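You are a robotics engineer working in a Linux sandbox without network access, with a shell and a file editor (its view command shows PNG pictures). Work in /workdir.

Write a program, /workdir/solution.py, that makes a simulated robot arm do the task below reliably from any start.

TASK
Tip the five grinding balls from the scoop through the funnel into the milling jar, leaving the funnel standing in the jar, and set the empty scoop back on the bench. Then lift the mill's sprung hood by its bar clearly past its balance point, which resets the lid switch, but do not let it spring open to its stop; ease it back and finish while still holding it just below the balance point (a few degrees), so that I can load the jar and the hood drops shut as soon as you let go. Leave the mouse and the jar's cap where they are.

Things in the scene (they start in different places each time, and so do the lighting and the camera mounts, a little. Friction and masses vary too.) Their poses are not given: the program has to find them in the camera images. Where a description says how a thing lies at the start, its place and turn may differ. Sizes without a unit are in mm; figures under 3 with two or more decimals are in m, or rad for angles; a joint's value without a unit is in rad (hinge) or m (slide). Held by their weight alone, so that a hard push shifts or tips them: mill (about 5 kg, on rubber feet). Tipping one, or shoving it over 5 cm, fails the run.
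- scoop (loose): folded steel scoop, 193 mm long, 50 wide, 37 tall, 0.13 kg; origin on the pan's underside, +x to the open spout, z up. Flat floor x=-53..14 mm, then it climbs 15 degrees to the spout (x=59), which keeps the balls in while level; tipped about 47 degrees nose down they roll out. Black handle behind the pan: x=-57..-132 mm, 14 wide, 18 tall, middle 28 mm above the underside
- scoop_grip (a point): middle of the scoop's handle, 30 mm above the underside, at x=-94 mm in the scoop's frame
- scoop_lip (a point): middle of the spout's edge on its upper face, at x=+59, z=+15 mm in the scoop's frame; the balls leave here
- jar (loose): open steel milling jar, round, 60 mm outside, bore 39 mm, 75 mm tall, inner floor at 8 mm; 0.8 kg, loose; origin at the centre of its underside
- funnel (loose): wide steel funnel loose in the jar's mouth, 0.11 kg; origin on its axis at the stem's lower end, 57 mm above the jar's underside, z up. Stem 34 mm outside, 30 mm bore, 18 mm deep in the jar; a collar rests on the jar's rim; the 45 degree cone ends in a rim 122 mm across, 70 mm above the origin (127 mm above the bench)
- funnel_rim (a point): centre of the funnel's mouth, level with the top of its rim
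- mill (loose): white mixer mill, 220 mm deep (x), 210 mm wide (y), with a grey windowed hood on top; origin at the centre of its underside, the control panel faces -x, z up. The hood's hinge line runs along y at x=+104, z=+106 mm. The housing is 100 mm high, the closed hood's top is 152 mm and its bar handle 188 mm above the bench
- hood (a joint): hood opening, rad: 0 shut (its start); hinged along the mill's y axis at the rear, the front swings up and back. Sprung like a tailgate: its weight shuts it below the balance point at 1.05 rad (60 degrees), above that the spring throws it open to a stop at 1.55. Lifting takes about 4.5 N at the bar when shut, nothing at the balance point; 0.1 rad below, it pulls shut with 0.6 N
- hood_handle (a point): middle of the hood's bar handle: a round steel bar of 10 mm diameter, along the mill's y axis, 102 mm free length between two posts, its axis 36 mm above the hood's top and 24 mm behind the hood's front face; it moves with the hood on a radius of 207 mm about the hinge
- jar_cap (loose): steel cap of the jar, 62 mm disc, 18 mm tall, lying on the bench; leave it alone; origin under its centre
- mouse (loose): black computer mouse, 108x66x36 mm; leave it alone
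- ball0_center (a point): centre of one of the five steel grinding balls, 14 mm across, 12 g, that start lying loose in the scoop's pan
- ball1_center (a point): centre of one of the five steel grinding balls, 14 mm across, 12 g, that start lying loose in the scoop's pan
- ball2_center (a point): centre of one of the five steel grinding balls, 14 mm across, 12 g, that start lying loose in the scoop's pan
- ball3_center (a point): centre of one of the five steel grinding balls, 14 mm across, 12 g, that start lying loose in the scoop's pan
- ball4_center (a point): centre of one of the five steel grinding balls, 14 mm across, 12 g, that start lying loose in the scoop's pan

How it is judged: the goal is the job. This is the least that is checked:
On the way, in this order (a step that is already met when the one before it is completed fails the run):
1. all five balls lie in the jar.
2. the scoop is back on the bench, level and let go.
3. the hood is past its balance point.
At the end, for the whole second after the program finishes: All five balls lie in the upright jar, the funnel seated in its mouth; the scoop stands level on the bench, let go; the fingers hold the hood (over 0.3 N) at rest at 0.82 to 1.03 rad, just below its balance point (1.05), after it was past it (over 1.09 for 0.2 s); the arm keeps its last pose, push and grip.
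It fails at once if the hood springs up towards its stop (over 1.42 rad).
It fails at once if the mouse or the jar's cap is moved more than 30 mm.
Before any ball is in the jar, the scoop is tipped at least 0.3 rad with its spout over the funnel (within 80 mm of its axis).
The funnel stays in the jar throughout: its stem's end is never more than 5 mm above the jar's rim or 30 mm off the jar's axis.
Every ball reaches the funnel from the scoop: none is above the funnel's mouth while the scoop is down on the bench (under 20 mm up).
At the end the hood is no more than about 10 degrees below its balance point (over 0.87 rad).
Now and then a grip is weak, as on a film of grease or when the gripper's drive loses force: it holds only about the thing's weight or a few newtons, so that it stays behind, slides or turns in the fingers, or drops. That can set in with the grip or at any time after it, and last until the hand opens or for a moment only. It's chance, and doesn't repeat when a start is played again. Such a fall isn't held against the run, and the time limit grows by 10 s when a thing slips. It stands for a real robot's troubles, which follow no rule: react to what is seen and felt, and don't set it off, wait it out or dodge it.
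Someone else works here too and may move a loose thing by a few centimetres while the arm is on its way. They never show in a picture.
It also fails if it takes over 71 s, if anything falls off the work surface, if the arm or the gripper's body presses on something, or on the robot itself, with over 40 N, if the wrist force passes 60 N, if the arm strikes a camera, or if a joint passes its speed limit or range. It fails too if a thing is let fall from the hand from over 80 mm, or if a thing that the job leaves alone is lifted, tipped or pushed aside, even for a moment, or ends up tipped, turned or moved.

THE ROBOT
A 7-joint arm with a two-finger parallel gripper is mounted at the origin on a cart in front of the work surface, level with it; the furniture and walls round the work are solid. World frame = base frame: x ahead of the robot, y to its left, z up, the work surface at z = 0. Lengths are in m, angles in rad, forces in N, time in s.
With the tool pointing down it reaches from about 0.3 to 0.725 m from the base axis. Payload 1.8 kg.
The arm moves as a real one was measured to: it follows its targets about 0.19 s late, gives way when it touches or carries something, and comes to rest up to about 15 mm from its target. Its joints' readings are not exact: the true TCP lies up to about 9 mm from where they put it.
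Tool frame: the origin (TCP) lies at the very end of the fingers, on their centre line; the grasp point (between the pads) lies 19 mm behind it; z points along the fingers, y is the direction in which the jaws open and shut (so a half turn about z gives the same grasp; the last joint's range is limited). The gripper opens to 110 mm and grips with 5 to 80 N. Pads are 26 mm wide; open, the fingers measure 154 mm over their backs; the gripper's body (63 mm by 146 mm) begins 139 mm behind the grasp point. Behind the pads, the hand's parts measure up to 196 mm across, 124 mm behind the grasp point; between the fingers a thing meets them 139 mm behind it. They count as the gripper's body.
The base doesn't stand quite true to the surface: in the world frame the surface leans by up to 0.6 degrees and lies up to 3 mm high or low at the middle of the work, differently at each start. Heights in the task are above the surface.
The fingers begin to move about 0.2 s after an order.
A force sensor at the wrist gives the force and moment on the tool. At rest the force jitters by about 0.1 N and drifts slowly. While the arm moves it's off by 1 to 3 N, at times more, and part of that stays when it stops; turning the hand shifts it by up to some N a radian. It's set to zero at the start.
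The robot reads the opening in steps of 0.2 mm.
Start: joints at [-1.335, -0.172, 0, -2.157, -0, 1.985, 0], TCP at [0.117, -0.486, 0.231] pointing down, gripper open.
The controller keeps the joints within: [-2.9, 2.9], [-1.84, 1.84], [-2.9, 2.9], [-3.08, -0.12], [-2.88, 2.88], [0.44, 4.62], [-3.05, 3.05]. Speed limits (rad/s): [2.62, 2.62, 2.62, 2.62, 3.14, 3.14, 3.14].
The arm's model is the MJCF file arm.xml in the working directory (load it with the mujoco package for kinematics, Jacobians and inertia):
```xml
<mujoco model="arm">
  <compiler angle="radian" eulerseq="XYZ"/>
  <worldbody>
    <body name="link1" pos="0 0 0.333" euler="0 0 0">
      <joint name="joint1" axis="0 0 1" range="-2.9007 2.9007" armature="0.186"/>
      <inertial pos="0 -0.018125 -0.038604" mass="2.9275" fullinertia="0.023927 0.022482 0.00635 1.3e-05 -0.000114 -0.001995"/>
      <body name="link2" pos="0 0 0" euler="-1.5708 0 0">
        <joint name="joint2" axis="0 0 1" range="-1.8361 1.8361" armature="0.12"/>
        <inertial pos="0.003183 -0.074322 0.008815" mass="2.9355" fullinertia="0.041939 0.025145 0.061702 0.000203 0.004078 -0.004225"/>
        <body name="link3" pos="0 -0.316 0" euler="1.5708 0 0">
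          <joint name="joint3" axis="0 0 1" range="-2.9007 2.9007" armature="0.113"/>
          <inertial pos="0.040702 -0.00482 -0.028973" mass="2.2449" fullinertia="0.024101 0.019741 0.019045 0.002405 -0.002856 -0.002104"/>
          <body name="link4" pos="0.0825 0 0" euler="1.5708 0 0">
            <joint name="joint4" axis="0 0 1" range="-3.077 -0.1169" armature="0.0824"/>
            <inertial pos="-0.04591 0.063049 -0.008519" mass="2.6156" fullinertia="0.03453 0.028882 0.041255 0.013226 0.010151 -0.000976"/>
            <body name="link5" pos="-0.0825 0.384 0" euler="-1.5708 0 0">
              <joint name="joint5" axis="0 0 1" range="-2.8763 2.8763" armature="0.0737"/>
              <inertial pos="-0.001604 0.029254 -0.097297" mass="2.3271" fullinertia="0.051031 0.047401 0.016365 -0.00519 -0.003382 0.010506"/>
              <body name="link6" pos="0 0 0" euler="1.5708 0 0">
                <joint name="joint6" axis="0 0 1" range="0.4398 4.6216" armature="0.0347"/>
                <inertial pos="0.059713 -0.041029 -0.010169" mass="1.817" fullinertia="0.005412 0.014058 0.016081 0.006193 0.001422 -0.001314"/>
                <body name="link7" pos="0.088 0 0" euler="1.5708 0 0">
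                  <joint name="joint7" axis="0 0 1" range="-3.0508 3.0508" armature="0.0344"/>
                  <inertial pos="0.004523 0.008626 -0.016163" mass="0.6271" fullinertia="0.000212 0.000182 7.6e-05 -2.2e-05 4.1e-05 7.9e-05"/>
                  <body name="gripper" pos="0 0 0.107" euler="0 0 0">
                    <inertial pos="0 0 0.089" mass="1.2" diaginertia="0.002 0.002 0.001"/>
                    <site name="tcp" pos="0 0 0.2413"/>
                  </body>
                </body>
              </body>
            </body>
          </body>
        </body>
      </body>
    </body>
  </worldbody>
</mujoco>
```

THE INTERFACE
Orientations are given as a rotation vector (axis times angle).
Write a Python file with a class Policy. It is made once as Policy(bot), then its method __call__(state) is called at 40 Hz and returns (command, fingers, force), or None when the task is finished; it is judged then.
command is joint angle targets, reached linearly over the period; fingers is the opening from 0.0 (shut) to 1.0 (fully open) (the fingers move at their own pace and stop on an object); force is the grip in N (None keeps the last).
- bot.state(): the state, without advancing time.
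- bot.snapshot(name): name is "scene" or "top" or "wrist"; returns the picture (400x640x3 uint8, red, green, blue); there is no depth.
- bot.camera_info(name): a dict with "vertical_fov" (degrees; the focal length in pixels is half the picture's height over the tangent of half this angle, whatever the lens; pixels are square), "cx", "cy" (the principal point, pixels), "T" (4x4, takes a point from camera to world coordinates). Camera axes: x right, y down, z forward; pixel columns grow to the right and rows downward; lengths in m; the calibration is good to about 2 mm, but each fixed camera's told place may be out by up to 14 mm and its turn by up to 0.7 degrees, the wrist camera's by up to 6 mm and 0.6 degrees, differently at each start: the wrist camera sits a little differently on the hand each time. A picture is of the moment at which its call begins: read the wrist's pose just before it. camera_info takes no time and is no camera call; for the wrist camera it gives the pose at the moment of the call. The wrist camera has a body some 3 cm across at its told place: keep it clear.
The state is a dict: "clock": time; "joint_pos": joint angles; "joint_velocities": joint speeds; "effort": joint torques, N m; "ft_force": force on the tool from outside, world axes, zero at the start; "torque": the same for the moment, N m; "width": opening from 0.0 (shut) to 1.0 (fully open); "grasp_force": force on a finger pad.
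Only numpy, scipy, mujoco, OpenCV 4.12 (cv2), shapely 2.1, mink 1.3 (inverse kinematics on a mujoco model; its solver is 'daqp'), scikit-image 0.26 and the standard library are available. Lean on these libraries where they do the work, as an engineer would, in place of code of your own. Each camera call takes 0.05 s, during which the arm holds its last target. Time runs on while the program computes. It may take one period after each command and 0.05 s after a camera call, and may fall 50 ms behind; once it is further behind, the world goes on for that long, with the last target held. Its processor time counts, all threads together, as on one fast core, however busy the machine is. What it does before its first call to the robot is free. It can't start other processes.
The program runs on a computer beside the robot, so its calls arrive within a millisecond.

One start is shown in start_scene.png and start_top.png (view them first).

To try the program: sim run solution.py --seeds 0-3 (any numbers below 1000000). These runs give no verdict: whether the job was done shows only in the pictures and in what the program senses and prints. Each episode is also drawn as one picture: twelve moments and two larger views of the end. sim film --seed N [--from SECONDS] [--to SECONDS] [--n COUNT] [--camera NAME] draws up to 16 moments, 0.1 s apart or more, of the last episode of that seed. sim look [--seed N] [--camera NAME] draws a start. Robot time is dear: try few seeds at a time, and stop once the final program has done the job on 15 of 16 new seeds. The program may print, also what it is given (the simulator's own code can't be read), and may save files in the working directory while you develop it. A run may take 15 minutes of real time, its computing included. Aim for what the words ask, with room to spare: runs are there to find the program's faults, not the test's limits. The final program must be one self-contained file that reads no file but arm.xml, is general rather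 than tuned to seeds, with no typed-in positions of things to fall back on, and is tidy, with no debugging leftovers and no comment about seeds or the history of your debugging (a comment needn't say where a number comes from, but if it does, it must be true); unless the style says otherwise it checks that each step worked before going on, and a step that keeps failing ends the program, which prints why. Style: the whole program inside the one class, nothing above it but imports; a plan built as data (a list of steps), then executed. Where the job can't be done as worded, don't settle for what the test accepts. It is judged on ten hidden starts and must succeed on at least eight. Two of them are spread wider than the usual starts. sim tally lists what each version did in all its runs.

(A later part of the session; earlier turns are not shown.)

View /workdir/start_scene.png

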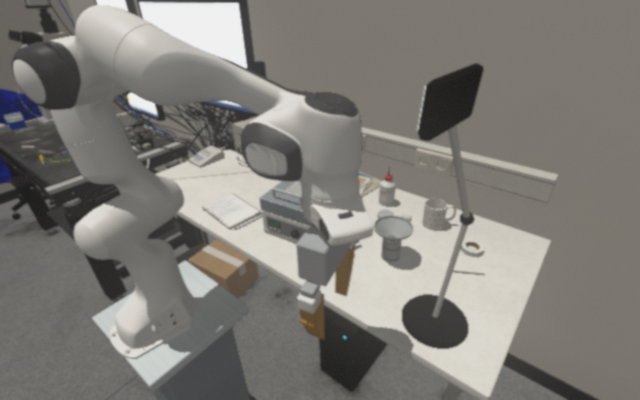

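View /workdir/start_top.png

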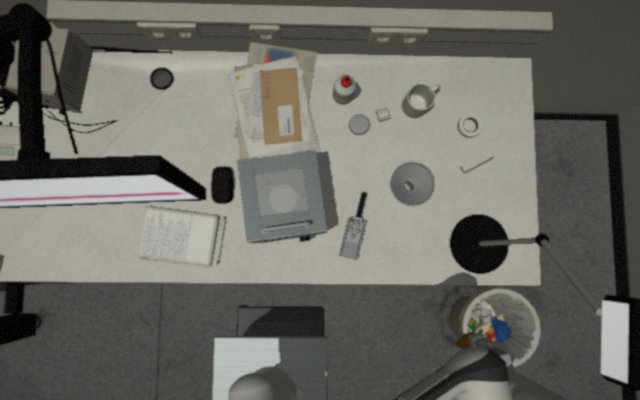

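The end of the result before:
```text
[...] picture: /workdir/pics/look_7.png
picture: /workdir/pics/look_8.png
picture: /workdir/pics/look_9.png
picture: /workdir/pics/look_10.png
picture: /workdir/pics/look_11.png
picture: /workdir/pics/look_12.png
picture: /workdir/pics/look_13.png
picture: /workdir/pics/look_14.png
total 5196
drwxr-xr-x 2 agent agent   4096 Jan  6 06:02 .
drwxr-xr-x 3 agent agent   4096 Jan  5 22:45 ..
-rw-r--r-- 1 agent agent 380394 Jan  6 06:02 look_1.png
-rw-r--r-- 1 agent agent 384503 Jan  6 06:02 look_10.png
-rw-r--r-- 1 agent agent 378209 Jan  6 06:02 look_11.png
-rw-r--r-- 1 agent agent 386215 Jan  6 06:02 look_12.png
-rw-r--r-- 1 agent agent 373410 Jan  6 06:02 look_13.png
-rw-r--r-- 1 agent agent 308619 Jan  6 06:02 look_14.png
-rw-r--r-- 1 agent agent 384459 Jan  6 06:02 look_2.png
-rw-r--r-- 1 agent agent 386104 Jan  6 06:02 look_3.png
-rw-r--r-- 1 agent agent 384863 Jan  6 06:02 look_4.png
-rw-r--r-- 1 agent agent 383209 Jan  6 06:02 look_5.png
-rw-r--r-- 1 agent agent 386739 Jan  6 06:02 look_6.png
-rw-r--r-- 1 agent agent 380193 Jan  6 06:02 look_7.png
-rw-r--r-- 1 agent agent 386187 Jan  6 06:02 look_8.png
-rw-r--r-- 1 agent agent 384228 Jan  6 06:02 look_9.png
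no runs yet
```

```bash
cd /workdir; mkdir -p dev; python -c "
import cv2,numpy as np
ims=[cv2.imread(f'pics/look_{i}.png') for i in range(1,13)]
print(ims[0].shape)
c=[cv2.resize(i[30:310,150:560],None,fx=1.4,fy=1.4,interpolation=cv2.INTER_CUBIC) for i in ims]
cv2.imwrite('dev/m.png',np.vstack([np.hstack(c[i:i+3]) for i in range(0,12,3)]))
"
```

View /workdir/dev/m.png

View /workdir/pics/look_13.png

```text
(400, 640, 3)
```

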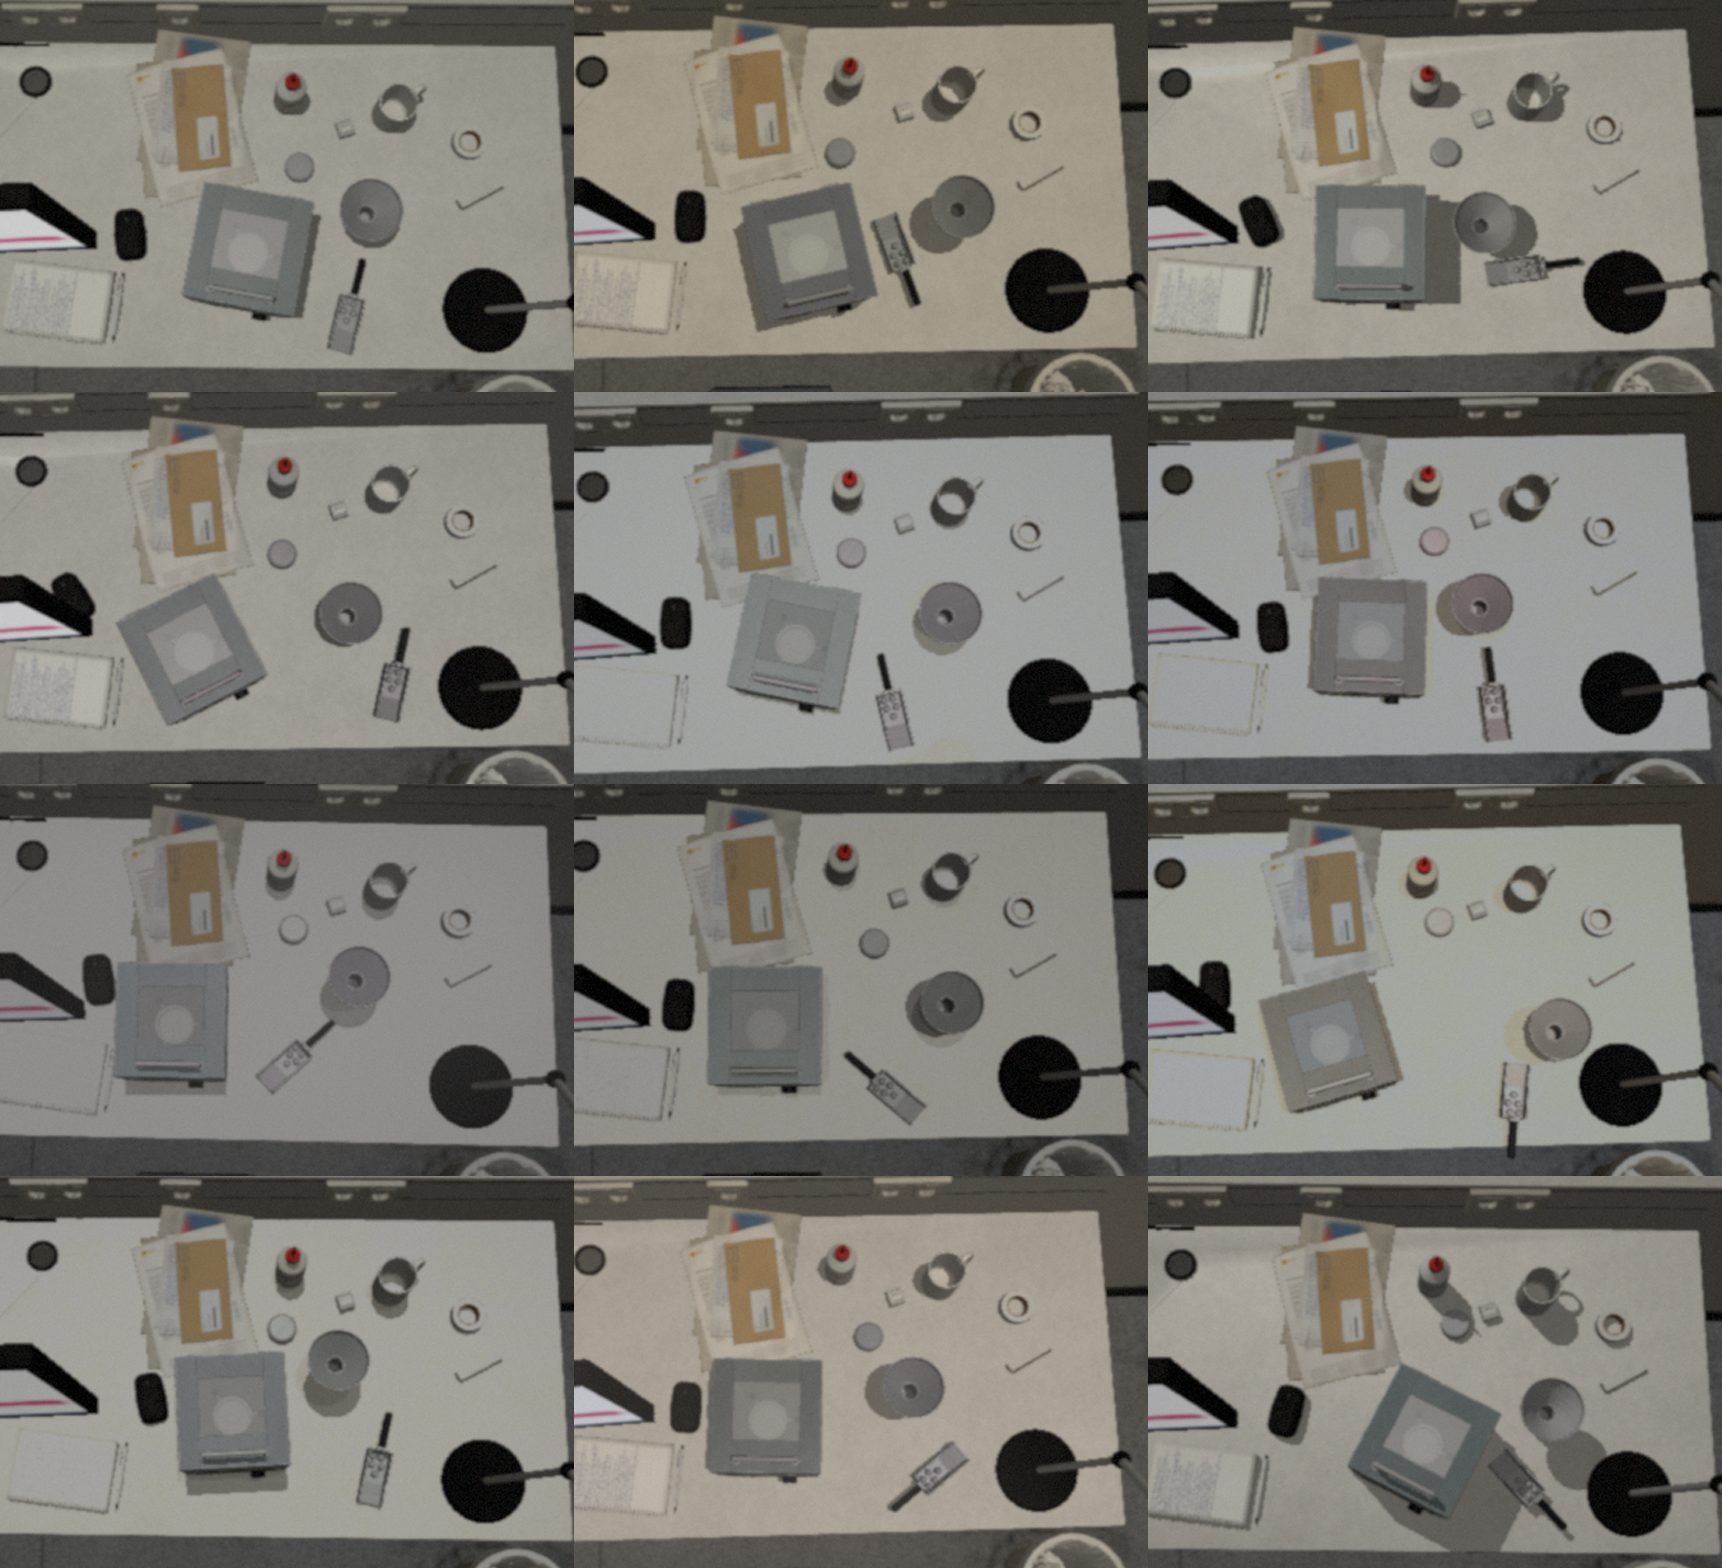

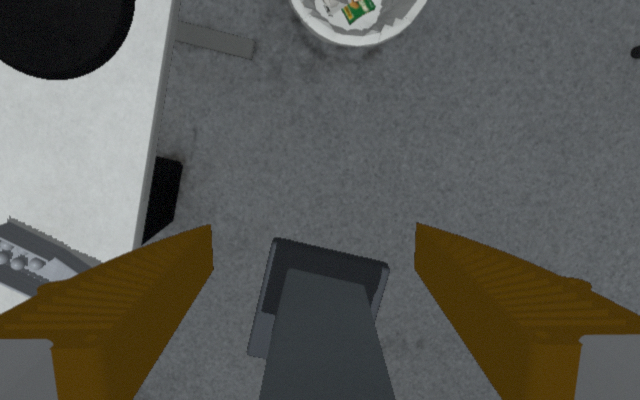

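```bash
cd /workdir; cat > dev/p0.py <<'E'
import numpy as np, pickle, os, time
class Policy:
    def __init__(s,bot):
        s.bot=bot
    def __call__(s,st):
        d={'st':st}
        for n in ('scene','top','wrist'):
            d[n]=(s.bot.camera_info(n), s.bot.snapshot(n))
            print(n,d[n][0])
        print(st)
        pickle.dump(d,open(f'dev/s_{time.time_ns()}.pkl','wb'))
        return None
E
time sim run dev/p0.py --seeds 0-1; ls dev pics
```

```text
seed 0: ran (1.45 s)
  peaks (forces smoothed over 0.04 s; joint_speed as a share of its limit): {'wrist_N': 0.09, 'joint_speed': 0.0}
  printed:
    scene {'vertical_fov': 59.864459155979226, 'cx': 322.1684946920638, 'cy': 200.5933280110312, 'T': array([[ 0.64037959, -0.42649256,  0.63876293, -0.23456983],
           [-0.76708136, -0.31320242,  0.55990216, -0.79519529],
           [-0.03873201, -0.84853305, -0.52772293,  0.77054984],
           [ 0.        ,  0.        ,  0.        ,  1.        ]])}
    top {'vertical_fov': 43.83830350197983, 'cx': 317.02005899665033, 'cy': 196.70983660925847, 'T': array([[-0.00305313, -0.99049733,  0.13749806,  0.38175705],
           [-0.99998677,  0.00359334,  0.00368087, -0.09333394],
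           [-0.00413997, -0.137485  , -0.9904952 ,  1.43827903],
           [ 0.        ,  0.        ,  0.        ,  1.        ]])}
    wrist {'vertical_fov': 50.89489431248273, 'cx': 313.6074448621058, 'cy': 200.7693276188637, 'T': array([[-9.72519724e-01, -2.27728401e-01, -4.84268634e-02,
             1.31327893e-01],
           [-2.32819960e-01,  9.51695648e-01,  2.00175573e-01,
            -5.51709246e-01],
           [ 5.01971856e-04,  2.05949434e-01, -9.78562506e-01,
             4.52275714e-01],
           [ 0.00000000e+00,  0.00000000e+00,  0.00000000e+00,
             1.00000000e+00]])}
    {'clock': 0.0, 'joint_pos': array([-1.33500128e+00, -1.69934237e-01,  2.20958989e-06, -2.15610464e+00,
           -2.34828123e-08,  1.98489931e+00,  2.21293081e-06]), 'joint_velocities': array([-1.43951296e-03, -3.02766301e-04, -8.79624571e-04,  6.43149290e-05,
            7.80283033e-04,  1.95177153e-03,  1.30855707e-04]), 'effort': array([-3.29745660e-02, -2.70243930e+01, -2.04505262e-01,  2.52263028e+01,
            7.49893448e-01,  2.66007718e+00,  2.11805699e-02]), 'ft_force': array([0., 0., 0.]), 'torque': array([-0.00138854, -0.00089816, -0.00208858]), 'grasp_force': 0.0, 'width': 0.9991764705882352}
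seed 1: ran (1.45 s)
  peaks (forces smoothed over 0.04 s; joint_speed as a share of its limit): {'wrist_N': 0.04, 'joint_speed': 0.0}
  printed:
    scene {'vertical_fov': 59.864459155979226, 'cx': 322.1684946920638, 'cy': 200.5933280110312, 'T': array([[ 0.65099693, -0.40849846,  0.63979059, -0.20869781],
           [-0.75901022, -0.33884317,  0.55595755, -0.76975339],
           [-0.01031913, -0.84753426, -0.53064037,  0.77311412],
           [ 0.        ,  0.        ,  0.        ,  1.        ]])}
    top {'vertical_fov': 43.83830350197983, 'cx': 317.02005899665033, 'cy': 196.70983660925847, 'T': array([[-1.89106711e-02, -9.94212929e-01,  1.05749887e-01,
             3.83190425e-01],
           [-9.99821173e-01,  1.88146155e-02, -1.90596289e-03,
            -9.22191532e-02],
           [-9.47105248e-05, -1.05767020e-01, -9.94390933e-01,
             1.42594659e+00],
           [ 0.00000000e+00,  0.00000000e+00,  0.00000000e+00,
             1.00000000e+00]])}
    wrist {'vertical_fov': 50.89489431248273, 'cx': 313.6074448621058, 'cy': 200.7693276188637, 'T': array([[-9.72519768e-01, -2.27728489e-01, -4.84255630e-02,
             1.31324041e-01],
           [-2.32819776e-01,  9.51696682e-01,  2.00170869e-01,
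            -5.51707810e-01],
           [ 5.01837933e-04,  2.05944556e-01, -9.78563533e-01,
             4.52282746e-01],
           [ 0.00000000e+00,  0.00000000e+00,  0.00000000e+00,
             1.00000000e+00]])}
    {'clock': 0.0, 'joint_pos': array([-1.33499980e+00, -1.69943113e-01,  3.76124328e-07, -2.15610589e+00,
            2.98202717e-07,  1.98489727e+00, -7.40890440e-07]), 'joint_velocities': array([-0.00110693,  0.00052336,  0.00114665,  0.00152354,  0.00052882,
            0.00137566,  0.0008999 ]), 'effort': array([ 2.21977964e-01, -2.71376594e+01,  9.51160365e-02,  2.52042842e+01,
            7.68399385e-01,  2.64868881e+00,  2.10681111e-02]), 'ft_force': array([0., 0., 0.]), 'torque': array([ 0.00206103, -0.00471555,  0.00139514]), 'grasp_force': 0.0, 'width': 0.9991764705882352}
2 run
dev:
m.png
p0.py
s_1799215968107127246.pkl
s_1799215968522182304.pkl

pics:
look_1.png
look_10.png
look_11.png
look_12.png
look_13.png
look_14.png
look_2.png
look_3.png
look_4.png
look_5.png
look_6.png
look_7.png
look_8.png
look_9.png

real	0m3.146s
user	0m0.014s
sys	0m0.014s
```

```bash
cd /workdir; cat > dev/a.py <<'E'
import pickle,glob,numpy as np,mujoco,cv2
np.set_printoptions(precision=4,suppress=True)
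m=mujoco.MjModel.from_xml_path('arm.xml');d=mujoco.MjData(m)
for k,f in enumerate(sorted(glob.glob('dev/s_*.pkl'))):
    D=pickle.load(open(f,'rb'))
    d.qpos[:]=D['st']['joint_pos'];mujoco.mj_kinematics(m,d)
    T=np.eye(4);T[:3,:3]=d.site_xmat[0].reshape(3,3);T[:3,3]=d.site_xpos[0]
    print(T);print(np.linalg.inv(T)@D['wrist'][0]['T'])
    ci,im=D['top'];f=200/np.tan(np.radians(ci['vertical_fov']/2))
    big=cv2.resize(im[...,::-1],None,fx=3,fy=3,interpolation=cv2.INTER_CUBIC)
    for x in np.arange(.2,1.01,.1):
      for y in np.arange(-.8,.61,.1):
        p=np.linalg.inv(ci['T'])@[x,y,0,1];u=(ci['cx']+f*p[0]/p[2])*3;v=(ci['cy']+f*p[1]/p[2])*3
        cv2.circle(big,(int(u),int(v)),2,(0,0,255),-1);cv2.putText(big,f'{x:.1f},{y:.1f}',(int(u),int(v)),0,.35,(255,0,0))
    cv2.imwrite(f'dev/top{k}.png',big)
    cv2.imwrite(f'dev/scene{k}.png',cv2.resize(D['scene'][1][...,::-1],None,fx=3,fy=3,interpolation=cv2.INTER_CUBIC))
E
python dev/a.py
```

View /workdir/dev/top0.png

View /workdir/dev/scene0.png

```text
[[ 0.2336 -0.9723 -0.0003  0.1168]
 [-0.9723 -0.2336  0.0012 -0.4862]
 [-0.0013 -0.     -1.      0.2305]
 [ 0.      0.      0.      1.    ]]
[[-0.0008 -0.9788 -0.2047  0.0668]
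 [ 1.     -0.0009  0.0003  0.0012]
 [-0.0005 -0.2047  0.9788 -0.2218]
 [ 0.      0.      0.      1.    ]]
[[ 0.2336 -0.9723 -0.0003  0.1168]
 [-0.9723 -0.2336  0.0012 -0.4862]
 [-0.0013 -0.     -1.      0.2305]
 [ 0.      0.      0.      1.    ]]
[[-0.0008 -0.9788 -0.2047  0.0668]
 [ 1.     -0.0009  0.0003  0.0012]
 [-0.0005 -0.2047  0.9788 -0.2218]
 [ 0.      0.      0.      1.    ]]
```

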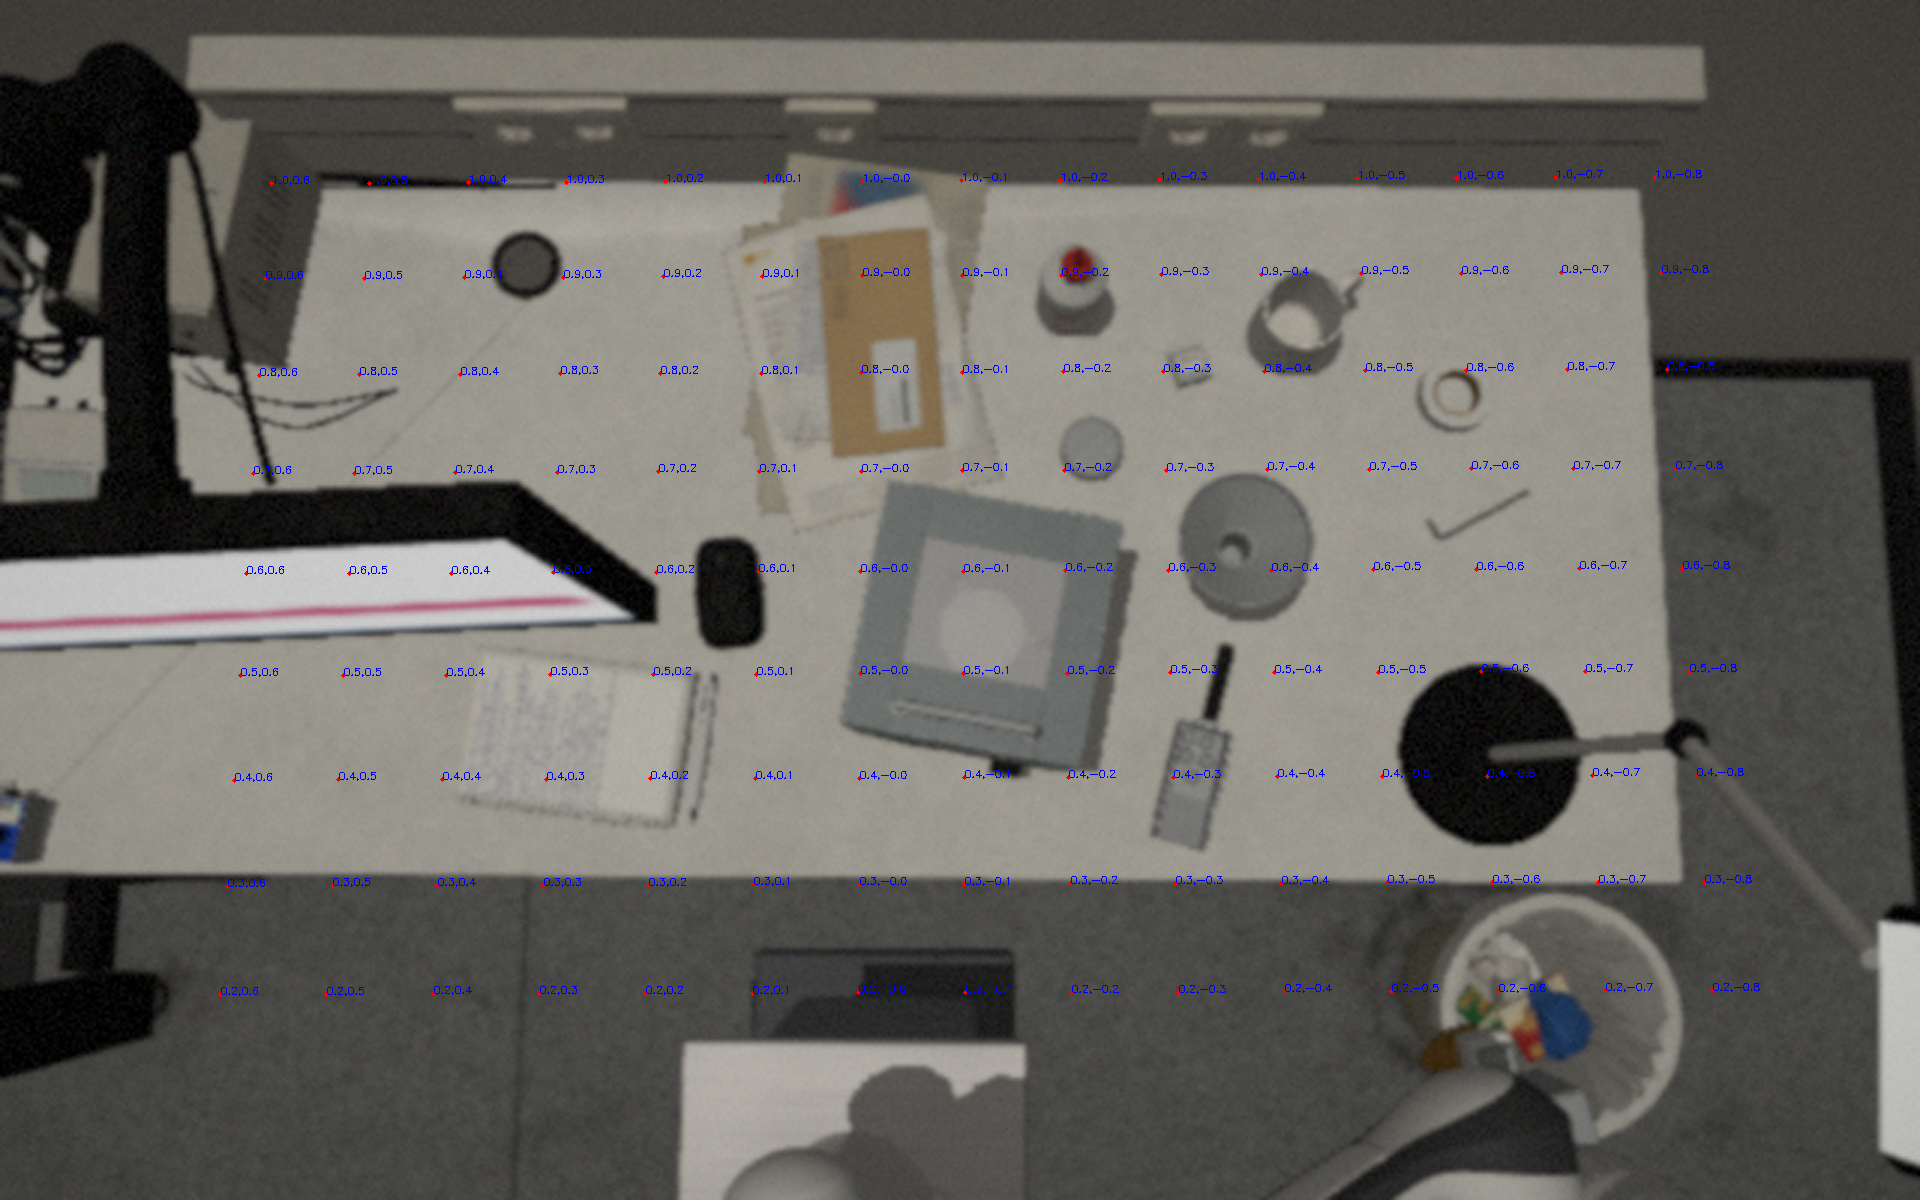

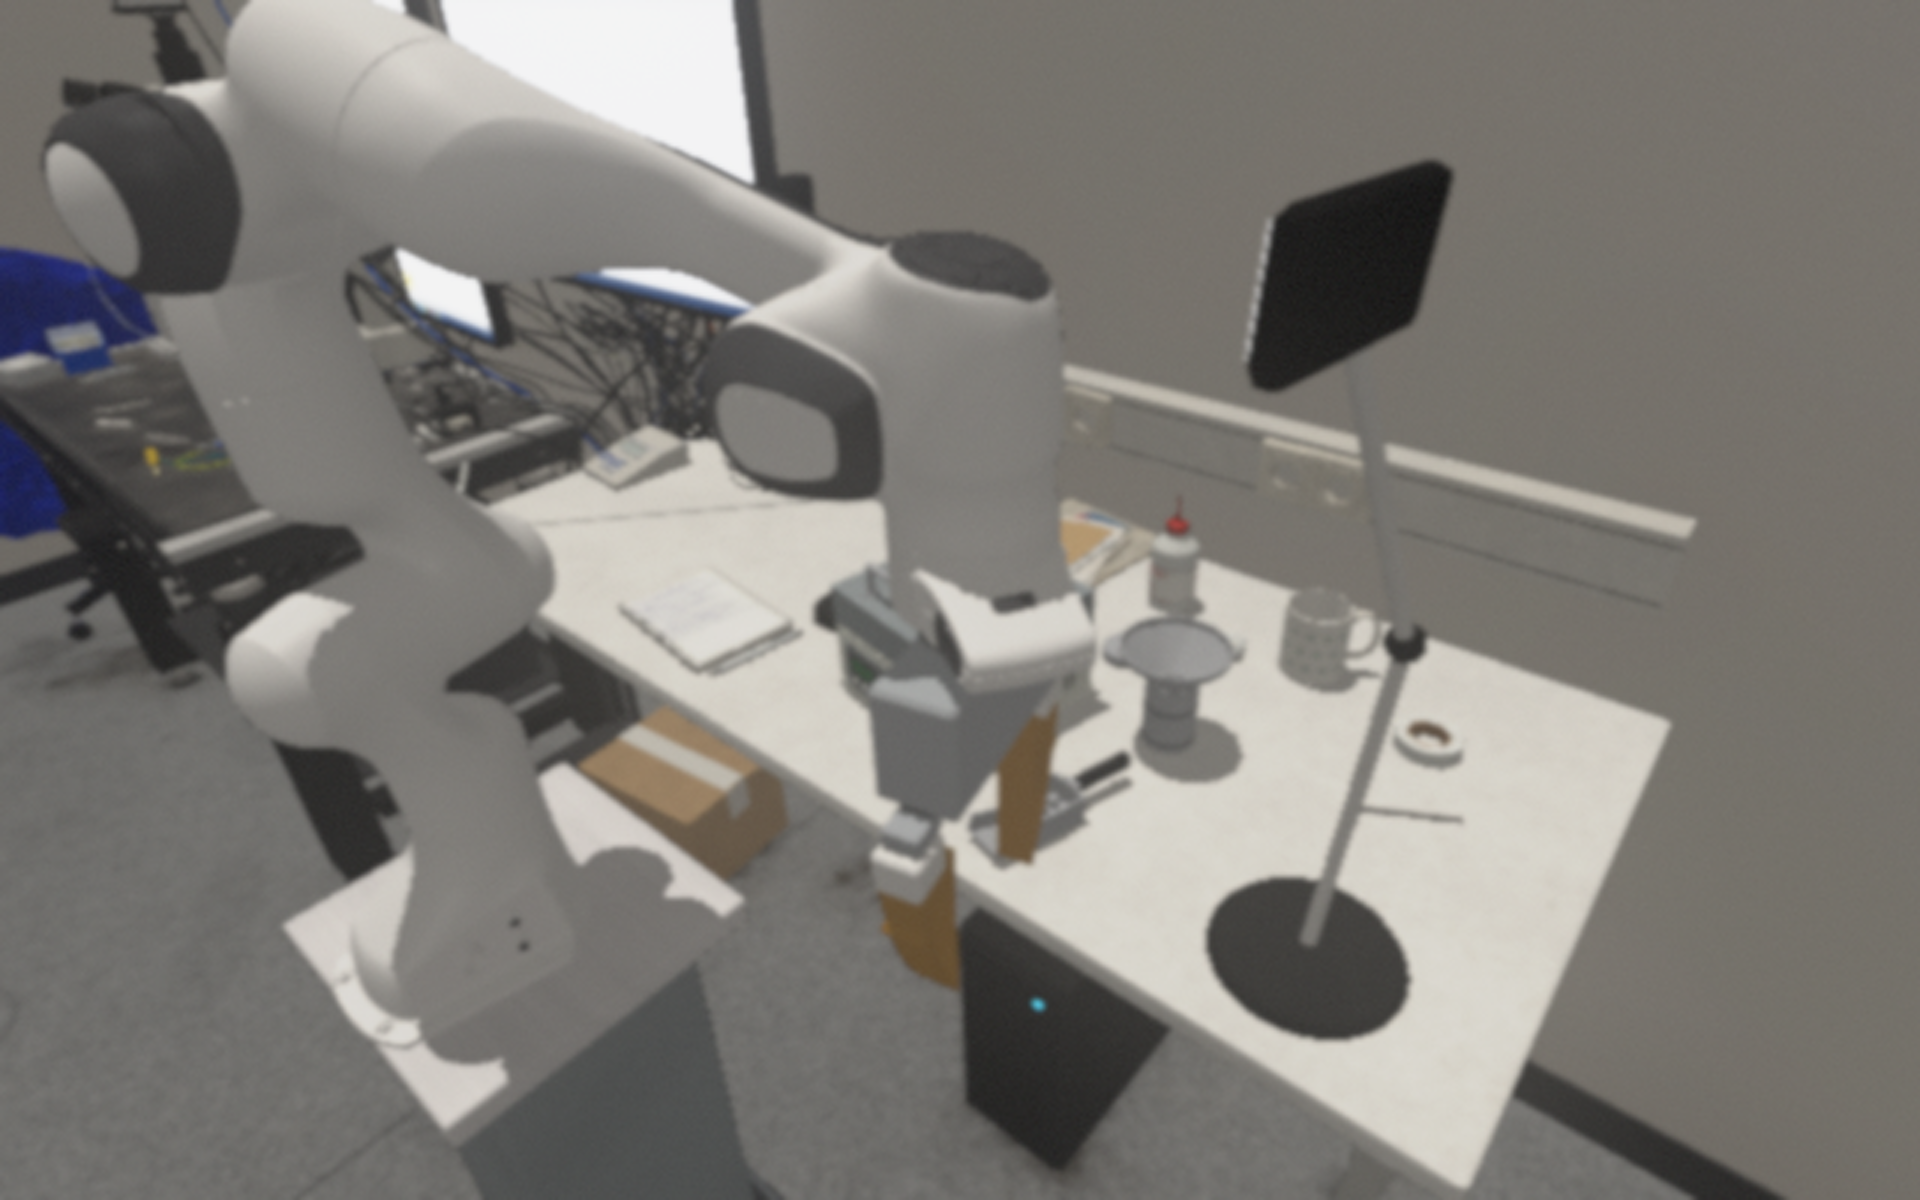

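```bash
cd /workdir; cat > dev/p1.py <<'E'
import numpy as np, pickle, time, mujoco, mink
from scipy.spatial.transform import Rotation as R
class Policy:
    def __init__(s,bot):
        s.bot=bot; s.m=mujoco.MjModel.from_xml_path('arm.xml'); s.c=mink.Configuration(s.m)
        s.t=mink.FrameTask('tcp','site',1,.3); s.g=s.run(); s.log=[]; s.pics=[]; s.f=1.
    def ik(s,p,yaw,lean,q):
        Rm=R.from_euler('ZY',[yaw,lean]).as_matrix()@np.diag([1,-1,-1])
        s.t.set_target(mink.SE3.from_rotation_and_translation(mink.SO3.from_matrix(Rm),np.array(p)))
        s.c.update(q); t=time.process_time()
        for i in range(30):
            s.c.integrate_inplace(mink.solve_ik(s.c,[s.t],1,'daqp',damping=1e-2),1)
        print('ik',(time.process_time()-t)/30)
        return s.c.q.copy()
    def go(s,p,yaw,lean,T,w=1.):
        q=s.ik(p,yaw,lean,s.q); q0=s.q; n=int(T*40)
        for i in range(1,n+1):
            u=i/n; s.q=q0+(q-q0)*u**3*(10-15*u+6*u*u); yield
        for i in range(int(w*40)): yield
        s.snap()
    def snap(s):
        s.pics.append({'q':s.bot.state()['joint_pos'],**{n:(s.bot.camera_info(n),s.bot.snapshot(n)) for n in('wrist','top','scene')}})
    def run(s):
        s.q=s.st['joint_pos'].copy(); s.snap()
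        yield from s.go([.42,-.32,.25],-2.,0,2)
        yield from s.go([.46,-.33,.10],-3.2,-.3,2)
        yield from s.go([.46,-.33,.22],-2.,0,1.5,0)
        yield from s.go([.60,-.30,.20],-1.6,0,1.5)
        yield from s.go([.52,-.05,.33],-1.6,0,2)
        s.f=.4
        yield from s.go([.445,-.10,.24],-1.77,0,1.5)
        s.f=0
        yield from s.go([.36,-.12,.26],-.2,-.6,2)
        yield from s.go([.33,-.15,.35],-.2,0,1.5)
        pickle.dump((s.log,s.pics),open('dev/survey.pkl','wb'))
    def __call__(s,st):
        s.st=st
        try: next(s.g)
        except StopIteration: return None
        s.log.append((st,s.q))
        return s.q,s.f,20
E
sim run dev/p1.py --seeds 0; cat > dev/b.py <<'E'
import pickle,numpy as np,cv2,mujoco
np.set_printoptions(precision=4,suppress=True,linewidth=170)
log,pics=pickle.load(open('dev/survey.pkl','rb'))
w=[p['wrist'][1][...,::-1] for p in pics]
cv2.imwrite('dev/m.png',np.vstack([np.hstack(w[i:i+3]) for i in (0,3,6)]))
cv2.imwrite('dev/m2.png',cv2.resize(pics[3]['scene'][1][...,::-1],None,fx=3,fy=3,interpolation=2))
m=mujoco.MjModel.from_xml_path('arm.xml');d=mujoco.MjData(m)
def fk(q):
    d.qpos[:]=q;mujoco.mj_kinematics(m,d);return d.site_xpos[0].copy()
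for st,q in log[::10]: print(round(st['clock'],2),((st['joint_pos']-q)*1e3).round(1),((fk(st['joint_pos'])-fk(q))*1e3).round(1),st['ft_force'].round(1),round(st['width'],3))
E
python dev/b.py; python -c "import matplotlib"
```

View /workdir/dev/m.png

```text
seed 0: ran (23.65 s)
  peaks (forces smoothed over 0.04 s; joint_speed as a share of its limit): {'wrist_N': 1.23, 'joint_speed': 0.57}
  printed:
    ik 0.00013196279999999987
    ik 9.316109999999988e-05
    ik 0.00013353316666666614
    ik 0.0001335981333333347
    ik 0.00010542746666666694
    ik 0.00013342516666666563
    ik 0.00013344583333333438
    ik 0.00011653180000000077
seed 0 drawn, picture: /workdir/pics/film_3_0.png
1 run
0.0 [-0. -0. -0. -0. -0.  0. -0.] [-0. -0. -0.] [0. 0. 0.] 0.999
0.4 [ -3.4  -0.9 -10.5  -2.7  -1.2   1.2 -27.3] [-7.  -1.1 -0.7] [-0.1 -0.2  0.2] 0.999
0.65 [ -17.8   -6.3  -44.8  -15.3   -6.7    6.8 -125.3] [-32.   -5.6  -3.3] [-1.2  0.3  0.2] 0.999
0.9 [ -28.4  -16.5  -77.9  -36.7  -16.9   17.1 -216.9] [-56.  -13.9  -6.9] [-1.3 -0.7 -0.4] 0.999
1.15 [ -30.4  -22.7  -94.7  -48.2  -21.9   30.2 -267.3] [-63.9 -28.3  -7.2] [ 0.3 -0.5 -0.1] 0.999
1.4 [ -26.   -22.4  -89.5  -49.2  -21.6   35.6 -259.4] [-55.3 -37.1  -7.1] [ 0.4  1.  -0.5] 0.999
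1.65 [ -16.2  -20.4  -63.9  -43.2  -19.3   32.5 -194.5] [-36.8 -31.9  -6.2] [1.2 0.9 0.6] 0.999
1.9 [  -5.1  -17.8  -28.5  -34.3  -16.1   27.1 -100.2] [-17.5 -16.3  -4.8] [ 1.3  0.3 -0. ] 0.999
2.15 [  0.7 -14.7  -3.1 -26.6 -13.9  22.8 -28.5] [-5.7 -4.1 -3.8] [ 0.4  0.7 -0.5] 0.999
2.4 [  0.7 -11.6  -0.9 -23.8 -13.7  21.8 -14.7] [-4.3 -3.4 -4. ] [ 0.2  0.1 -0.4] 0.999
2.65 [  0.7  -9.8  -0.9 -22.9 -13.7  21.8 -13.3] [-4.1 -3.4 -4.4] [ 0.5 -0.1 -0.3] 0.999
2.9 [  0.7  -9.7  -0.9 -22.6 -13.7  21.6 -13.1] [-4.  -3.4 -4.3] [ 0.4 -0.2 -0.2] 0.999
3.15 [  0.7  -9.7  -0.9 -22.5 -13.7  21.6 -13.1] [-4.  -3.4 -4.3] [ 0.4 -0.2 -0.5] 0.999
3.55 [ -1.7 -22.   -3.  -29.1  -4.2  23.9 -44. ] [-4.8 -3.1 -1.5] [ 0.3 -0.2 -0.2] 0.999
3.8 [ -12.9  -68.4  -11.2  -54.6   39.6   31.4 -150. ] [-7.7 -0.5  8.5] [ 0.1 -0.5  0.6] 0.999
4.05 [ -25.  -123.9  -18.3  -88.1   90.8   42.2 -269.1] [-10.9   4.6  20.1] [ 0.1 -0.1  0.4] 0.999
4.3 [ -29.3 -156.6  -23.1 -111.5  110.5   52.1 -336.9] [-14.4   6.5  27.3] [ 0.5 -0.6  0.3] 0.999
4.55 [ -27.4 -154.1  -25.1 -114.9  107.8   56.1 -331.3] [-14.9   6.5  27.5] [ 1.1  0.3 -0.8] 0.999
4.8 [ -20.  -118.6  -22.9  -97.4   85.1   52.3 -253.9] [-12.    5.9  19.4] [ 0.3 -1.  -0.8] 0.999
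5.05 [ -10.1  -65.5  -17.3  -66.4   52.    42.5 -137.6] [-7.3  5.4  6.3] [ 0.5 -1.  -0.9] 0.999
5.3 [ -3.1 -23.  -11.9 -37.6  27.   31.8 -45.8] [-3.2  4.6 -3.7] [ 0.9 -0.7 -0.9] 0.999
5.55 [ -2.3 -14.2 -10.4 -26.6  22.9  25.8 -25.2] [-1.7  3.5 -4. ] [ 0.3 -0.8  0.1] 0.999
5.8 [ -2.3 -14.2  -9.9 -24.1  22.9  23.8 -23.2] [-1.3  3.2 -3.1] [ 0.3 -0.8 -0.3] 0.999
6.05 [ -2.3 -14.2  -9.9 -24.1  22.9  23.6 -22.9] [-1.4  3.2 -3.1] [ 0.3 -0.9 -0.2] 0.999
6.3 [ -2.3 -14.2  -9.9 -24.1  22.9  23.6 -22.8] [-1.4  3.2 -3.1] [ 0.3 -0.8 -0.3] 0.999
6.7 [ 16.2   5.6 -21.  -12.9   6.6  15.5  44.9] [ -2.1   3.1 -10. ] [ 0.5 -0.8 -0.4] 0.999
6.95 [ 81.4  84.2 -53.   37.4 -60.5 -17.9 254.6] [ -0.5   2.3 -33.2] [ 0.5 -0.6 -0.7] 0.999
7.2 [ 125.7  158.5  -73.2  105.3 -110.   -65.9  398.3] [  5.3  -2.  -41.5] [ 0.5 -0.6 -0.3] 0.999
7.45 [ 119.3  162.1  -69.6  126.3 -106.2  -80.   385.2] [ 11.2  -5.1 -25.3] [0.  0.3 0.5] 0.999
7.7 [ 77.6 108.5 -44.4  93.3 -70.4 -64.3 237.3] [ 9.3 -2.5 -7.6] [0.  0.2 0.1] 0.999
7.95 [ 33.   47.6 -17.5  47.  -33.3 -39.2  75.2] [ 3.3 -0.3 -0.2] [-0.2  0.1  0.5] 0.999
8.35 [  7.1   8.9 -11.7   6.3  -9.1 -20.4  30.1] [-7.  -1.1 -2.6] [-0.1 -0.5  0.3] 0.999
8.6 [-49.5 -79.3  -7.7 -74.3  60.1   6.9  19.9] [-31.   -3.   -3.3] [-0.4 -0.9 -0.6] 0.999
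8.85 [ -87.1 -164.7   -7.7 -150.7  113.2   46.6   15.7] [-45.4  -3.9   2.8] [-1.   0.3 -0.4] 0.999
9.1 [ -83.5 -173.3   -9.6 -164.3  111.    65.8   19.9] [-39.9  -2.2   9.4] [-0.2 -0.1  0.1] 0.999
9.35 [ -49.4 -114.3  -12.  -118.7   71.3   55.1   19.7] [-23.6   1.    6.2] [ 1.   0.1 -0.2] 0.999
9.6 [-11.5 -41.5 -12.4 -57.5  28.9  37.3  16.6] [-6.8  3.7 -3.5] [ 1.1 -0.3  0.3] 0.999
9.85 [ -3.2 -18.8 -12.2 -33.3  19.8  27.8  12.7] [-2.4  2.6 -5.1] [ 0.3 -0.1  0.3] 0.999
10.1 [ -3.2 -18.3 -11.5 -28.6  19.8  24.1  11.3] [-2.1  1.9 -3.4] [ 0.  -0.   0.3] 0.999
10.35 [ -3.2 -18.3 -11.2 -28.4  19.8  23.7  11.3] [-2.1  2.1 -3.3] [ 0.1 -0.1  0.1] 0.999
10.6 [ -3.2 -18.3 -11.2 -28.4  19.8  23.6  11.3] [-2.1  2.1 -3.4] [0.2 0.1 0.3] 0.999
11.0 [ -1.8  -2.1 -13.5 -21.4   6.8  26.5  12. ] [-1.3 -2.6 -8.9] [ 0.2 -0.1 -0.2] 0.999
11.25 [  4.8  71.3 -15.4  14.8 -53.   34.1  15.2] [  5.4 -20.8 -29.1] [ 0.1 -0.3 -0.4] 0.999
11.5 [  17.1  164.7  -15.9   74.5 -116.3   32.7   21.2] [ 19.2 -41.8 -42.4] [ 0.3 -1.1 -2.2] 0.999
11.75 [  32.7  215.4  -18.6  120.2 -143.2   22.1   28.9] [ 32.8 -49.8 -31.3] [ 0.6 -1.7  0.5] 0.999
12.0 [  45.5  214.3  -20.6  125.4 -141.2   13.1   36.3] [ 35.9 -40.8 -12.4] [ 0.6 -0.6 -0. ] 0.999
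12.25 [  45.2  170.7  -16.1   98.8 -112.8    7.4   41.8] [ 28.1 -23.6   0.2] [-0.1  1.6  0.4] 0.999
12.5 [ 38.1 102.3  -9.5  56.6 -69.4   4.6  41.6] [16.1 -7.   2.6] [-0.2  1.4  0. ] 0.999
12.75 [ 28.8  43.5  -5.5  21.6 -34.3   4.1  34.9] [6.8 1.4 0.8] [-0.4  0.5  0.4] 0.999
13.0 [ 22.1  28.5  -5.5  11.3 -26.7   4.1  29.8] [ 3.7  0.1 -0.4] [ 0.2 -0.2  0. ] 0.999
13.25 [ 19.6  28.5  -5.5  10.4 -25.9   4.1  28.3] [ 3.4 -1.  -0.8] [ 0.1 -0.1  0.2] 0.999
13.5 [ 19.6  28.5  -5.5  10.4 -25.7   4.1  28.3] [ 3.4 -0.9 -0.8] [ 0.  -0.   0.1] 0.999
13.75 [ 19.6  28.6  -5.5  10.5 -25.7   4.1  28.3] [ 3.4 -0.9 -0.8] [-0.1 -0.   0.1] 0.999
14.15 [ 17.4  39.    2.3  29.  -32.5  -4.7  32.5] [6.1 1.  3.8] [-0.   0.3  0.3] 0.916
14.4 [  5.6  76.2  33.2  89.2 -53.3 -41.1  48.2] [13.3  9.6 16. ] [ 0.9 -0.5  0.4] 0.409
14.65 [ -8.6 109.7  58.  139.8 -68.8 -75.4  58.9] [19.6 17.2 23.3] [0.2 0.1 0.3] 0.4
14.9 [-21.9 114.2  62.5 140.1 -67.3 -75.5  54.9] [20.9 16.1 18.8] [-0.4 -0.4 -0.6] 0.4
15.15 [-22.7  85.9  44.   93.6 -50.3 -54.1  41.2] [11.8  8.9  8. ] [-0.7  0.1 -0.5] 0.4
15.4 [-17.8  46.2  22.9  39.8 -30.7 -30.4  28.2] [ 0.5  1.7 -0.7] [-0.2 -0.4 -0.1] 0.4
15.65 [-15.3  28.3  18.5  24.6 -24.4 -23.9  25.9] [-2.3  0.3 -1.6] [ 0.6 -0.3 -0.2] 0.4
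15.9 [-14.9  25.1  18.4  23.6 -23.5 -23.3  25.9] [-2.2  0.2 -1.1] [ 0.4  0.1 -0.2] 0.4
16.15 [-14.9  25.1  18.   23.2 -23.5 -23.   25.9] [-2.3  0.  -1.2] [ 0.3  0.1 -0.2] 0.4
16.4 [-14.9  25.1  18.   23.2 -23.4 -23.   26. ] [-2.3  0.  -1.2] [ 0.2  0.1 -0.1] 0.4
16.8 [-28.6  41.9  32.6  39.6 -22.3 -31.7  57.9] [ 0.8  2.7 -1.7] [ 0.5  0.2 -0. ] 0.317
17.05 [-74.  105.5  80.2  98.2 -17.2 -60.5 161.5] [12.5 11.4 -5.1] [ 0.9 -0.1  0.3] 0.004
17.3 [-125.8  183.7  132.4  169.1   -7.6  -94.3  277.3] [ 25.6  18.2 -12.6] [-0.1  0.4 -0.2] 0.004
17.55 [-159.2  231.1  162.5  215.9    4.6 -116.6  344.7] [ 30.4  13.9 -13.9] [ 0.4  0.9 -1.2] 0.004
17.8 [-160.5  225.8  157.   217.3   15.5 -118.3  333.1] [22.1  0.6 -2.2] [-0.  -0.3  1. ] 0.004
18.05 [-125.9  175.3  118.3  169.4   19.   -96.5  249.2] [ 7.8 -9.8  6.6] [-1.5 -0.2  0.4] 0.004
18.3 [-67.9 103.6  64.   93.2  19.3 -59.2 129.1] [ 0.2 -6.9  2.8] [-0.4 -0.4 -0.1] 0.004
18.55 [-20.4  41.7  23.   31.9  18.4 -29.9  35.8] [-1.2  1.8 -3.1] [-1.1  0.1 -0.3] 0.004
18.8 [-12.2  21.2  16.5  16.6  18.4 -24.1  12.8] [-1.6  3.4 -3.4] [-0.7 -0.  -0.5] 0.004
19.05 [-12.2  20.   16.5  16.3  18.4 -23.4   9.9] [-1.5  3.2 -3. ] [-0.3 -0.5 -0.3] 0.004
19.3 [-12.2  20.   16.5  16.3  18.4 -23.3   9.6] [-1.5  3.2 -3. ] [-0.5 -0.4 -0.3] 0.004
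19.55 [-12.2  20.   16.5  16.2  18.4 -23.3   9.5] [-1.5  3.2 -3. ] [-0.4 -0.4 -0.5] 0.004
19.95 [ -4.3 -10.6  13.5 -21.6  28.    9.8   6.9] [-0.5  2.7 -7.3] [-0.5 -0.4 -0.2] 0.004
20.2 [  28.  -129.5    1.1 -160.6   53.6  128.4   -3.9] [  2.7   2.6 -21.4] [-1.  -0.6 -1. ] 0.004
20.45 [  61.6 -243.   -18.3 -267.4   71.9  198.6  -20.8] [  3.1  14.3 -27.7] [-1.4  0.8 -0.9] 0.004
20.7 [  57.2 -253.7  -24.8 -267.9   70.1  195.   -29.8] [  1.1  20.  -23. ] [-0.3  0.2 -0.3] 0.004
20.95 [  33.4 -157.9  -17.9 -172.5   48.3  129.   -27.6] [  1.3  15.3 -14.8] [-0.8 -0.6  0.8] 0.004
21.2 [ 13.4 -42.3 -13.3 -60.   23.4  51.5 -21.6] [ 3.   5.2 -8.3] [-0.2 -0.7  0.7] 0.004
21.45 [ 10.7  -4.9 -12.2 -24.2  17.3  27.6 -17.7] [ 4.7  3.  -6.6] [-0.4 -0.1 -0.1] 0.004
21.7 [ 10.7  -4.3 -10.8 -20.3  16.7  22.7 -16.2] [ 4.4  3.7 -5.5] [-0.7 -0.1 -0.3] 0.004
21.95 [ 10.7  -4.3 -10.8 -20.1  16.5  22.3 -16.1] [ 4.3  3.7 -5.5] [-0.6 -0.  -0.2] 0.004
Traceback (most recent call last):
  File "<string>", line 1, in <module>
    import matplotlib
ModuleNotFoundError: No module named 'matplotlib'
```

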